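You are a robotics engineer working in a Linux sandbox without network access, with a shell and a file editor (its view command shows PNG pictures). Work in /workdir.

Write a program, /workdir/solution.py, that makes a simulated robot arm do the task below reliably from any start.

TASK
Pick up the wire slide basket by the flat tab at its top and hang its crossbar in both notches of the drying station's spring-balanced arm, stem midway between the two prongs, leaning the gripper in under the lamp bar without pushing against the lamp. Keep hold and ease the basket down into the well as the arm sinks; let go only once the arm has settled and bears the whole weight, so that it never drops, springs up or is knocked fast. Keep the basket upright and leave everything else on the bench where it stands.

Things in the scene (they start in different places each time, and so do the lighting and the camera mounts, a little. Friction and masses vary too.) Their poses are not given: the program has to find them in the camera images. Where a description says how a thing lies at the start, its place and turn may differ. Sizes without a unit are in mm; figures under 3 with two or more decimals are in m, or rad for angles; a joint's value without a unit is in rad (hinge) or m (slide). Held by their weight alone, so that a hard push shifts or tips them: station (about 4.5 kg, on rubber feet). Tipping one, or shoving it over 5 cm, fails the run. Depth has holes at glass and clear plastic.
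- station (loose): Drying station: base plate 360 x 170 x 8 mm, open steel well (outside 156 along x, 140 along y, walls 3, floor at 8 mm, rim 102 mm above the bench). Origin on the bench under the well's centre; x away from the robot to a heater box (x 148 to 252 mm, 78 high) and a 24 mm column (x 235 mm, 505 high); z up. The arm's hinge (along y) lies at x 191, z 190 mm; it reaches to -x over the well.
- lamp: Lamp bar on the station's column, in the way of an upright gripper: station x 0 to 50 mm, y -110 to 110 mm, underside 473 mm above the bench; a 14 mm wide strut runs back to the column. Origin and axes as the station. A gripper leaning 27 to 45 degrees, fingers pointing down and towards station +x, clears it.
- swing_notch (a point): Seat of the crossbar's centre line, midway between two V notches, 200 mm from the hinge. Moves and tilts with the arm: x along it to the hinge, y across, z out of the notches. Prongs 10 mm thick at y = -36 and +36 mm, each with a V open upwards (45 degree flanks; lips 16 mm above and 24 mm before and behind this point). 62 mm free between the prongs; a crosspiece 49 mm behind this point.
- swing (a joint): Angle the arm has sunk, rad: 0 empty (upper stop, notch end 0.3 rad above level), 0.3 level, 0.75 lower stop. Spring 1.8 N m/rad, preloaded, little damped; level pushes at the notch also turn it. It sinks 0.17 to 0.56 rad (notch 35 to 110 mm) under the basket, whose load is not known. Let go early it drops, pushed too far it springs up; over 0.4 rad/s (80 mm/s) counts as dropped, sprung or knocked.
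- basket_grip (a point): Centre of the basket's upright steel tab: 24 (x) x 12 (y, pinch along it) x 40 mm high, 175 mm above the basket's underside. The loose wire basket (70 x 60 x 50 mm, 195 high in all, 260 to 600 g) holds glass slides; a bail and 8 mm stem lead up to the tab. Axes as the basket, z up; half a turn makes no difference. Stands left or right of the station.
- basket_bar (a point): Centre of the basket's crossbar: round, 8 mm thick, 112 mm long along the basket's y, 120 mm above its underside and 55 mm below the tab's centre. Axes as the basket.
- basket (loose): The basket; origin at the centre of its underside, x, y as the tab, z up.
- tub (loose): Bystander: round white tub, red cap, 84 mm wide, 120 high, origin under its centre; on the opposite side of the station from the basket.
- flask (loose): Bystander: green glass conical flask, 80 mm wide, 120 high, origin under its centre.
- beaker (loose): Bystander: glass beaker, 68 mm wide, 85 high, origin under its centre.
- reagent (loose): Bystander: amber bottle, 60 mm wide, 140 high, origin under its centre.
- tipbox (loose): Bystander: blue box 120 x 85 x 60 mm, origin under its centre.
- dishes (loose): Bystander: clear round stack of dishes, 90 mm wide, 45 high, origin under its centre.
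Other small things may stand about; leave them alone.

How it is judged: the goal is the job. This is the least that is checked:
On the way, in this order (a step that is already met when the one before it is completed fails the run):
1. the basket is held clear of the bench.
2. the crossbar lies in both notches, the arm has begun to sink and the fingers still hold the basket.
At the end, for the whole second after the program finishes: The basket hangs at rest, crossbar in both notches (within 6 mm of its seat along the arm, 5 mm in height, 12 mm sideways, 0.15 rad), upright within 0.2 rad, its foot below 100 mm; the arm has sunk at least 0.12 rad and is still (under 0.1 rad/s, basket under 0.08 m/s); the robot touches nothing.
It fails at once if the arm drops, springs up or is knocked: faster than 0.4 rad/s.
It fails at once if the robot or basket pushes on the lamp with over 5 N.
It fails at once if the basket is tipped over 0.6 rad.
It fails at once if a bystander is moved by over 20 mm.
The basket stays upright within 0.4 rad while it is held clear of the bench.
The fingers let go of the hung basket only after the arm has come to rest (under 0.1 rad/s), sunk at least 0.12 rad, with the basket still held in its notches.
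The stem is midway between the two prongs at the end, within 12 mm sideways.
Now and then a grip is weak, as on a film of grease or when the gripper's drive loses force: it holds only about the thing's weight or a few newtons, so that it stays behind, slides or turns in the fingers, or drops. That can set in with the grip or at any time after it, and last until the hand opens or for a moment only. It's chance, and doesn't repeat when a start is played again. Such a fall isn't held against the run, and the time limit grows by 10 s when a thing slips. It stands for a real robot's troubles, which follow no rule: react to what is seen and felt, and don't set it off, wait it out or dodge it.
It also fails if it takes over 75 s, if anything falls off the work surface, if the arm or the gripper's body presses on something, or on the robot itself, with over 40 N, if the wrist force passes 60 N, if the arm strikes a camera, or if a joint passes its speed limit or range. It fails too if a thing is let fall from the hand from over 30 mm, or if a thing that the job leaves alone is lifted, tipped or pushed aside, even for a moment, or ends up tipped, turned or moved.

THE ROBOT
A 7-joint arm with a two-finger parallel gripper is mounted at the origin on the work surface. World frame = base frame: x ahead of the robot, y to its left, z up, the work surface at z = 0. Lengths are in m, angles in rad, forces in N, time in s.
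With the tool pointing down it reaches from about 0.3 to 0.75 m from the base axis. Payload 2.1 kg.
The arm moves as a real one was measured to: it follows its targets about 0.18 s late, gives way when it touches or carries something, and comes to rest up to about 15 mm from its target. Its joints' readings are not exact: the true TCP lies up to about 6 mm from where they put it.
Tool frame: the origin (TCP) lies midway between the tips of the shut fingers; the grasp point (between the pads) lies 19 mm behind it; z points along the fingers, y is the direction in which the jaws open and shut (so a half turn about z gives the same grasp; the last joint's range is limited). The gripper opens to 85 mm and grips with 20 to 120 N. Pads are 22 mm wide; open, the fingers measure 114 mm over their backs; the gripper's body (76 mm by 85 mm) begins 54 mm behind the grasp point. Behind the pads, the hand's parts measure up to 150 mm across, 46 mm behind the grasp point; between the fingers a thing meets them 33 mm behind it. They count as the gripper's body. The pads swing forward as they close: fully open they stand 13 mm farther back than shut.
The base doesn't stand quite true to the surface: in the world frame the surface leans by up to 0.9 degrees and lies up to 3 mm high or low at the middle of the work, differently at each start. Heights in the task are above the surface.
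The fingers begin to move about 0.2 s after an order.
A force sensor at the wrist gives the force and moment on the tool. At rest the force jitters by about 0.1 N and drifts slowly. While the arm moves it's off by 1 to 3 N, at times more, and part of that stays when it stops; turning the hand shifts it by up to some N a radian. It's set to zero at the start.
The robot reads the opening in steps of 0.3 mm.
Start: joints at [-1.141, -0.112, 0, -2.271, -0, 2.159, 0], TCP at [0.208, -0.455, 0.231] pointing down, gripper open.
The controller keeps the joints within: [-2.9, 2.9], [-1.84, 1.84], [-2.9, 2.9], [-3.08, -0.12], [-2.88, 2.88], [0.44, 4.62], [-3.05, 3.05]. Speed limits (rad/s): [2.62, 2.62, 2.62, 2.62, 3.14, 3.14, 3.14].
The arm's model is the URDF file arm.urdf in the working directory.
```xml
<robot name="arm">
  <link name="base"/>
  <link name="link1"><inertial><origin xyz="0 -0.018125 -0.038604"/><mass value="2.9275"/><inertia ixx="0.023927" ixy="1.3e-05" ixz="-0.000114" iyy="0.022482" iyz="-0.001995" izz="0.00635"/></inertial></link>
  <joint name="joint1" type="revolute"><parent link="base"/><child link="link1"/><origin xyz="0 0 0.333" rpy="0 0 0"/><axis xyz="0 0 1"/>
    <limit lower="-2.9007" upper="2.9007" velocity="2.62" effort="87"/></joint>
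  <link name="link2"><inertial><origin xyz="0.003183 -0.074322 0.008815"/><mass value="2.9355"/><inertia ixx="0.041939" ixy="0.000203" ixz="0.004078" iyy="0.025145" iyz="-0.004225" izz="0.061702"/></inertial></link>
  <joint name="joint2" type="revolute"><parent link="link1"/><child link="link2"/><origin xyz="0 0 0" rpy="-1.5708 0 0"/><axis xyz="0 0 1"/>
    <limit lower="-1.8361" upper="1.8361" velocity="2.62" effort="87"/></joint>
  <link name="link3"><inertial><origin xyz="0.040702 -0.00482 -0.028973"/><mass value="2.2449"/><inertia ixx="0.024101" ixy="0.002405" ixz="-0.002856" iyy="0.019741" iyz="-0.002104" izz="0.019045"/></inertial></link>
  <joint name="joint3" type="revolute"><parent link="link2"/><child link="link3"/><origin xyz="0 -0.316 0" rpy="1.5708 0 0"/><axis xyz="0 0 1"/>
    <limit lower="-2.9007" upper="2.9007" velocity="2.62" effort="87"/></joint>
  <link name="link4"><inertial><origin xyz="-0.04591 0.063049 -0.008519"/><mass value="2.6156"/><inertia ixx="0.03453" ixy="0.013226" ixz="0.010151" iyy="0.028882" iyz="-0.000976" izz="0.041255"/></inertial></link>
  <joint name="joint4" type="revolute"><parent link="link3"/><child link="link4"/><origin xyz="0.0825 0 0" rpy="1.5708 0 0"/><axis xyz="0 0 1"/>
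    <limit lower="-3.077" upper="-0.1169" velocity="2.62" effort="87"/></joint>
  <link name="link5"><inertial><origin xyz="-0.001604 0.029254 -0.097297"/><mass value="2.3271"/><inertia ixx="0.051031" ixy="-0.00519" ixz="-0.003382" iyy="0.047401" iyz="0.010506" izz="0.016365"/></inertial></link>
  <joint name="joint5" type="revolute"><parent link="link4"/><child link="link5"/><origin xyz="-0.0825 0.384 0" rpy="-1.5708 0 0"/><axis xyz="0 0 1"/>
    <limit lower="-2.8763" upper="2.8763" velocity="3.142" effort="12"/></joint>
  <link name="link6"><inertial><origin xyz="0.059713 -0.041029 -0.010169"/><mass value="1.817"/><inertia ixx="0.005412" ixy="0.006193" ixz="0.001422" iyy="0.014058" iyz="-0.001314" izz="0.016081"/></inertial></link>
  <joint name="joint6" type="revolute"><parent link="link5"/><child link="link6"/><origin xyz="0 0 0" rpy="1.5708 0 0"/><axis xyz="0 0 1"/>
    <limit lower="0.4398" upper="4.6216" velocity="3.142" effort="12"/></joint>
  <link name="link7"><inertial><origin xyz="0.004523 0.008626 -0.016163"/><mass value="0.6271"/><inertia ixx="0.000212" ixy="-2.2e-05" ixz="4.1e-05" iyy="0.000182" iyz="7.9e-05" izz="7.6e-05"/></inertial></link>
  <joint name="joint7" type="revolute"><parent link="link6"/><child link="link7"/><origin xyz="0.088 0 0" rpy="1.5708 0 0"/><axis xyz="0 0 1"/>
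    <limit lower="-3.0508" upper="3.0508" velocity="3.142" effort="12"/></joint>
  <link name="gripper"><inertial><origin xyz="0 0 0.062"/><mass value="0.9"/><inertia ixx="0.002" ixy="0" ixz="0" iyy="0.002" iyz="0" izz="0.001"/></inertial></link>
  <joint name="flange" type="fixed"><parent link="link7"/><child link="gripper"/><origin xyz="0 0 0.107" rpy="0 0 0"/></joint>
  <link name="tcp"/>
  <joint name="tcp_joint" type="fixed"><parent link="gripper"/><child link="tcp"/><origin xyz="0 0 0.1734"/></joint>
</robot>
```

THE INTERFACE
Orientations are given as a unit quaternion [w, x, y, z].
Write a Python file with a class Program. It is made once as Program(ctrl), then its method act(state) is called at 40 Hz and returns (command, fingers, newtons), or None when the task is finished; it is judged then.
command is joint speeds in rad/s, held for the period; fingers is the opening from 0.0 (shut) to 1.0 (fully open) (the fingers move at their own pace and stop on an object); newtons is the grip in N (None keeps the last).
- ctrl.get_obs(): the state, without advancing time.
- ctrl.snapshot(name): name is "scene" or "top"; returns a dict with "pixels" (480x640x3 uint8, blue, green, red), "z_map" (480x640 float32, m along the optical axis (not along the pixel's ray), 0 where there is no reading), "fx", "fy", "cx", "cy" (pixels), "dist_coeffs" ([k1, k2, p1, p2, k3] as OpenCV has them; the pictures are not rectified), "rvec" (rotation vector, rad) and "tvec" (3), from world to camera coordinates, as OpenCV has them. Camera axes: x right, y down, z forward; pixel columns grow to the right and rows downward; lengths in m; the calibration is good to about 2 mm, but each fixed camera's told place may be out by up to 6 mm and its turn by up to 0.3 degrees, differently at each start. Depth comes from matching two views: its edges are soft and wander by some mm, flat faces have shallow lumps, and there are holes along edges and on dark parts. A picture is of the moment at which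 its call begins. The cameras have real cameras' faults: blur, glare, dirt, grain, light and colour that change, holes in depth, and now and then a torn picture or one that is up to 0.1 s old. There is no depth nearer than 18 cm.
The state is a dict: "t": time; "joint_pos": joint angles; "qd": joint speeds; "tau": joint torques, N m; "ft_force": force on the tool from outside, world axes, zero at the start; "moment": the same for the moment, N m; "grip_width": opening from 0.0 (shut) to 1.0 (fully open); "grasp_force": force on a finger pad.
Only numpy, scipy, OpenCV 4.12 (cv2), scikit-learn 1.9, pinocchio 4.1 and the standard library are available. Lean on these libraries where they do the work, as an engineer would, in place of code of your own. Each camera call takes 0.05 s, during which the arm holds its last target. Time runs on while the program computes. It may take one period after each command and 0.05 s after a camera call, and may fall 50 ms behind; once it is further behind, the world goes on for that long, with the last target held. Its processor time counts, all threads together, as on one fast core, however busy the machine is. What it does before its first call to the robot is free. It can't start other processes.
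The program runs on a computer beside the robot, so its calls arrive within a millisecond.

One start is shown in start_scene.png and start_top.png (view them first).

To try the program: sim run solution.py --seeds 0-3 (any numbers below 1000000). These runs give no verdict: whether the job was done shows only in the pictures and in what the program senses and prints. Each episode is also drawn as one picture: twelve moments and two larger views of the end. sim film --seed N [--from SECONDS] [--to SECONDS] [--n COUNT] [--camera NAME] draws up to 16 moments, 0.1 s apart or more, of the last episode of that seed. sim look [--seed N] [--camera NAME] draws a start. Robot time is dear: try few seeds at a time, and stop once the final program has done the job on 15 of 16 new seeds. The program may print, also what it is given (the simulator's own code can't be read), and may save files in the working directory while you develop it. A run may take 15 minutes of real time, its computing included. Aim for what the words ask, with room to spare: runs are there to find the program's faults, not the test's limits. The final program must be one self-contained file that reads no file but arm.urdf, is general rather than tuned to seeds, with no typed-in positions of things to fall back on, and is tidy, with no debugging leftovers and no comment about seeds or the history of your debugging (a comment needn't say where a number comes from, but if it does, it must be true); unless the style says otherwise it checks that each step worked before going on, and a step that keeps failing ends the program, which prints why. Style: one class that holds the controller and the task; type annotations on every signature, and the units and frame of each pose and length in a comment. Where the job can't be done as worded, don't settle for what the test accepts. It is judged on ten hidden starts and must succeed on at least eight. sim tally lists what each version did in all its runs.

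View /workdir/start_scene.png

View /workdir/start_top.png

```bash
cd /workdir; ls -la; sim --help; sim run --help; sim film --help; sim look --help; nproc; python -c "import matplotlib; print('mpl')"
```

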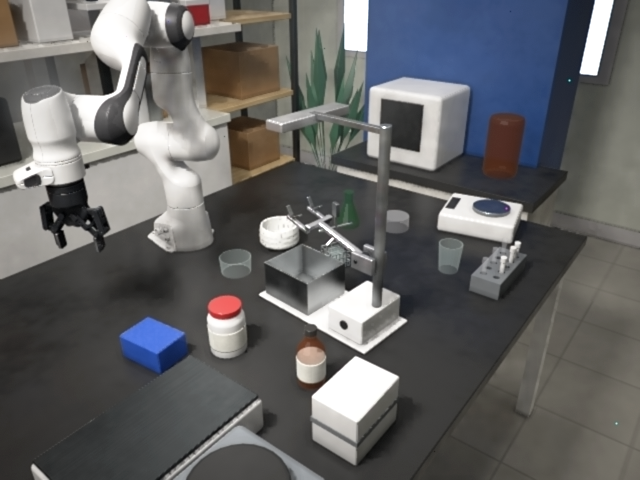

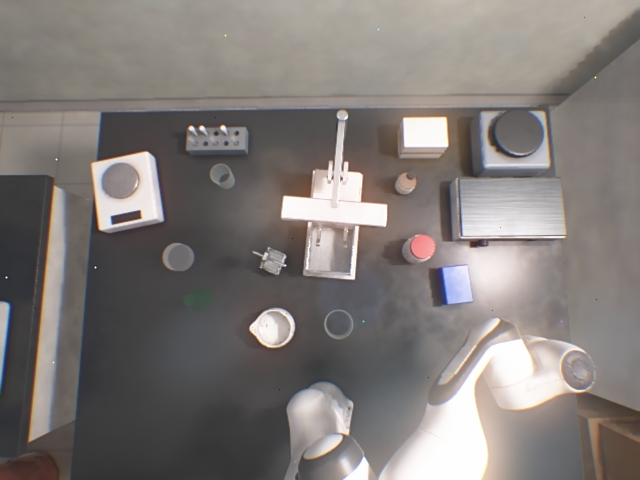

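```text
total 640
drwxr-xr-x  3 agent agent   4096 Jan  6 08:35 .
drwxr-xr-x 23 root  root    4096 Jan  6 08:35 ..
-rw-r--r--  1 agent agent   3548 Jan  1  1970 arm.urdf
drwxr-xr-x  2 agent agent   4096 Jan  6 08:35 pics
-rw-r--r--  1 agent agent 352640 Jan  1  1970 start_scene.png
-rw-r--r--  1 agent agent 282082 Jan  1  1970 start_top.png
usage: sim [-h] {run,look,film,tally} ...

positional arguments:
  {run,look,film,tally}

options:
  -h, --help            show this help message and exit
usage: sim run [-h] [--seeds SEEDS] [--film] program

positional arguments:
  program

options:
  -h, --help     show this help message and exit
  --seeds SEEDS
  --film
usage: sim film [-h] [--seed SEED] [--from START] [--to STOP] [--n N]
                [--camera CAMERA]

options:
  -h, --help       show this help message and exit
  --seed SEED
  --from START
  --to STOP
  --n N
  --camera CAMERA
usage: sim look [-h] [--seed SEED] [--camera CAMERA]

options:
  -h, --help       show this help message and exit
  --seed SEED
  --camera CAMERA
4
Traceback (most recent call last):
  File "<string>", line 1, in <module>
    import matplotlib; print('mpl')
    ^^^^^^^^^^^^^^^^^
ModuleNotFoundError: No module named 'matplotlib'
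```

```bash
cd /workdir; mkdir -p data; cat > grab.py <<'E'
import numpy as np, pickle, glob, time
class Program:
    def __init__(s, ctrl):
        s.c=ctrl
    def act(s, st):
        d={'st':st}
        for n in ('top','scene'):
            d[n]=[s.c.snapshot(n) for _ in range(6)]
        k=len(glob.glob('data/g*.pkl'))
        fn='data/g%d_%d.pkl'%(k,int(time.time()*1000)%100000)
        pickle.dump(d,open(fn,'wb'))
        print(fn, st)
        for n in ('top','scene'): print({k:v for k,v in d[n][0].items() if k not in('pixels','z_map')})
        return None
E
sim run grab.py --seeds 0-5; ls data pics; sim tally
```

```text
seed 0: ran (1.9 s)
  peaks (forces smoothed over 0.04 s; joint_speed as a share of its limit): {'wrist_N': 0.05, 'joint_speed': 0.0}
  printed:
    data/g2_13344.pkl {'t': 0.0, 'joint_pos': array([-1.14100100e+00, -1.12718090e-01,  2.03126762e-06, -2.27402908e+00,
           -8.91309438e-08,  2.15909325e+00,  2.06413892e-06]), 'qd': array([-0.00165132, -0.00047796, -0.00151296,  0.00019978,  0.0009008 ,
            0.00221031,  0.00013015]), 'tau': array([-9.76480856e-02, -2.67255823e+01, -2.05505450e-01,  2.32845726e+01,
            6.61861704e-01,  2.51399144e+00,  2.19692942e-02]), 'ft_force': array([0., 0., 0.]), 'moment': array([-0.00155031, -0.0010028 , -0.00233191]), 'grasp_force': 0.0, 'grip_width': 0.9998360655737705}
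    {'fx': 391.58, 'fy': 391.13, 'cx': 319.92, 'cy': 238.51, 'dist_coeffs': array([-0.05389,  0.05909, -0.00084,  0.00067, -0.01916]), 'rvec': array([ 2.11348412, -2.13025982,  0.19037233]), 'tvec': array([-0.01081796,  0.54932395,  1.20525486])}
    {'fx': 539.6, 'fy': 539.6, 'cx': 319.5, 'cy': 239.5, 'dist_coeffs': array([0., 0., 0., 0., 0.]), 'rvec': array([ 1.9688371 ,  0.68721314, -0.40358841]), 'tvec': array([-0.40702299, -0.01173274,  1.72350688])}
seed 1: ran (1.9 s)
  peaks (forces smoothed over 0.04 s; joint_speed as a share of its limit): {'wrist_N': 0.05, 'joint_speed': 0.0}
  printed:
    data/g3_13918.pkl {'t': 0.0, 'joint_pos': array([-1.14099981e+00, -1.12718465e-01,  2.20156311e-07, -2.27403195e+00,
            2.89076240e-07,  2.15909607e+00, -4.89349334e-07]), 'qd': array([-0.00149713,  0.00029172,  0.00140777,  0.00208212,  0.00100641,
            0.00160325,  0.00032083]), 'tau': array([ 3.05046017e-01, -2.67957460e+01,  2.41015598e-01,  2.32714028e+01,
            6.77362599e-01,  2.51239459e+00,  2.14972439e-02]), 'ft_force': array([0., 0., 0.]), 'moment': array([ 0.00230115, -0.00526493,  0.00155768]), 'grasp_force': 0.0, 'grip_width': 0.9998360655737705}
    {'fx': 391.58, 'fy': 391.13, 'cx': 319.92, 'cy': 238.51, 'dist_coeffs': array([-0.05389,  0.05909, -0.00084,  0.00067, -0.01916]), 'rvec': array([ 2.10429949, -2.14721644,  0.19107868]), 'tvec': array([0.01166525, 0.54662929, 1.2281601 ])}
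    {'fx': 539.6, 'fy': 539.6, 'cx': 319.5, 'cy': 239.5, 'dist_coeffs': array([0., 0., 0., 0., 0.]), 'rvec': array([ 1.9465266 ,  0.66404369, -0.41469432]), 'tvec': array([-0.4145186 , -0.00220366,  1.71955335])}
seed 2: ran (1.9 s)
  peaks (forces smoothed over 0.04 s; joint_speed as a share of its limit): {'wrist_N': 0.05, 'joint_speed': 0.0}
  printed:
    data/g1_13170.pkl {'t': 0.0, 'joint_pos': array([-1.14099799e+00, -1.12716556e-01,  1.22064174e-06, -2.27402874e+00,
           -1.14357952e-06,  2.15909757e+00,  2.31726685e-07]), 'qd': array([ 0.0010669 ,  0.00013734,  0.00097103, -0.0016527 ,  0.00076848,
            0.0006149 ,  0.00058945]), 'tau': array([-1.92095452e-01, -2.67067506e+01, -3.22452976e-01,  2.32896447e+01,
            6.64605808e-01,  2.51621905e+00,  7.58543134e-03]), 'ft_force': array([0., 0., 0.]), 'moment': array([ 0.00057954,  0.00302348, -0.0016467 ]), 'grasp_force': 0.0, 'grip_width': 0.9998360655737705}
    {'fx': 391.58, 'fy': 391.13, 'cx': 319.92, 'cy': 238.51, 'dist_coeffs': array([-0.05389,  0.05909, -0.00084,  0.00067, -0.01916]), 'rvec': array([ 2.14506368, -2.11103265,  0.22135409]), 'tvec': array([-0.02422202,  0.55151944,  1.22559133])}
    {'fx': 539.6, 'fy': 539.6, 'cx': 319.5, 'cy': 239.5, 'dist_coeffs': array([0., 0., 0., 0., 0.]), 'rvec': array([ 1.97349488,  0.67770679, -0.42602195]), 'tvec': array([-0.40363522, -0.02060706,  1.72624135])}
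seed 3: ran (1.9 s)
  peaks (forces smoothed over 0.04 s; joint_speed as a share of its limit): {'wrist_N': 0.06, 'joint_speed': 0.0}
  printed:
    data/g0_12588.pkl {'t': 0.0, 'joint_pos': array([-1.14099917e+00, -1.12724562e-01, -1.51557518e-06, -2.27403531e+00,
            1.87143235e-06,  2.15909224e+00,  6.94366999e-07]), 'qd': array([ 0.00023117,  0.00066229, -0.0005025 , -0.00090887, -0.00022605,
           -0.00057299, -0.00039107]), 'tau': array([-4.00352345e-01, -2.69749890e+01, -5.56615057e-01,  2.31814256e+01,
            6.56538333e-01,  2.50195839e+00,  2.53969685e-02]), 'ft_force': array([0., 0., 0.]), 'moment': array([-0.00153152, -0.00212909, -0.00325574]), 'grasp_force': 0.0, 'grip_width': 0.9998360655737705}
    {'fx': 391.58, 'fy': 391.13, 'cx': 319.92, 'cy': 238.51, 'dist_coeffs': array([-0.05389,  0.05909, -0.00084,  0.00067, -0.01916]), 'rvec': array([ 2.14866571, -2.10115925,  0.17146536]), 'tvec': array([8.25468567e-04, 5.26116614e-01, 1.23252229e+00])}
    {'fx': 539.6, 'fy': 539.6, 'cx': 319.5, 'cy': 239.5, 'dist_coeffs': array([0., 0., 0., 0., 0.]), 'rvec': array([ 1.97832421,  0.69793284, -0.40093817]), 'tvec': array([-0.40212563, -0.0416847 ,  1.73090156])}
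seed 4: ran (1.9 s)
  peaks (forces smoothed over 0.04 s; joint_speed as a share of its limit): {'wrist_N': 0.04, 'joint_speed': 0.0}
  printed:
    data/g4_19718.pkl {'t': 0.0, 'joint_pos': array([-1.14099935e+00, -1.12720850e-01,  6.60654161e-07, -2.27403179e+00,
            6.03072654e-07,  2.15909361e+00, -2.10417968e-06]), 'qd': array([-0.00054227, -0.00090364, -0.00080132,  0.00068018,  0.00076103,
           -0.00021904, -0.00020676]), 'tau': array([ 2.42464084e-01, -2.69016989e+01,  1.52103243e-01,  2.32304984e+01,
            6.60454598e-01,  2.51937108e+00,  4.26837371e-03]), 'ft_force': array([0., 0., 0.]), 'moment': array([ 0.00604727, -0.0043434 ,  0.00649408]), 'grasp_force': 0.0, 'grip_width': 0.9998360655737705}
    {'fx': 391.58, 'fy': 391.13, 'cx': 319.92, 'cy': 238.51, 'dist_coeffs': array([-0.05389,  0.05909, -0.00084,  0.00067, -0.01916]), 'rvec': array([ 2.12986181, -2.10726539,  0.18491589]), 'tvec': array([5.80391710e-04, 5.50262355e-01, 1.23185935e+00])}
    {'fx': 539.6, 'fy': 539.6, 'cx': 319.5, 'cy': 239.5, 'dist_coeffs': array([0., 0., 0., 0., 0.]), 'rvec': array([ 1.95916594,  0.68109264, -0.44254829]), 'tvec': array([-0.39857719,  0.0162694 ,  1.72468421])}
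seed 5: ran (1.9 s)
  peaks (forces smoothed over 0.04 s; joint_speed as a share of its limit): {'wrist_N': 0.04, 'joint_speed': 0.0}
  printed:
    data/g5_20527.pkl {'t': 0.0, 'joint_pos': array([-1.14099907e+00, -1.12715544e-01,  3.74318024e-07, -2.27402924e+00,
            7.20239429e-07,  2.15909468e+00, -2.46817758e-06]), 'qd': array([-0.00086621, -0.00089157,  0.00011231,  0.0011945 ,  0.00081929,
           -0.00173481, -0.00143407]), 'tau': array([ -0.14113592, -26.63009924,  -0.26424465,  23.30150329,
             0.65784589,   2.51997605,   0.02725568]), 'ft_force': array([0., 0., 0.]), 'moment': array([-0.00051106,  0.00136796,  0.00219285]), 'grasp_force': 0.0, 'grip_width': 0.9998360655737705}
    {'fx': 391.58, 'fy': 391.13, 'cx': 319.92, 'cy': 238.51, 'dist_coeffs': array([-0.05389,  0.05909, -0.00084,  0.00067, -0.01916]), 'rvec': array([ 2.11229614, -2.14572097,  0.19833977]), 'tvec': array([-0.00488077,  0.53850316,  1.21735577])}
    {'fx': 539.6, 'fy': 539.6, 'cx': 319.5, 'cy': 239.5, 'dist_coeffs': array([0., 0., 0., 0., 0.]), 'rvec': array([ 1.94691237,  0.6914755 , -0.38882569]), 'tvec': array([-0.41785346, -0.01657278,  1.72401675])}
6 run
data:
g0_12588.pkl
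g1_13170.pkl
g2_13344.pkl
g3_13918.pkl
g4_19718.pkl
g5_20527.pkl

pics:
version 1, grab.py: 6 runs, on seeds 0-5; peak wrist force 0 N, highest fall 0 mm, largest shift of a thing to be left alone 0 mm
The program as it stands hasn't run.
```

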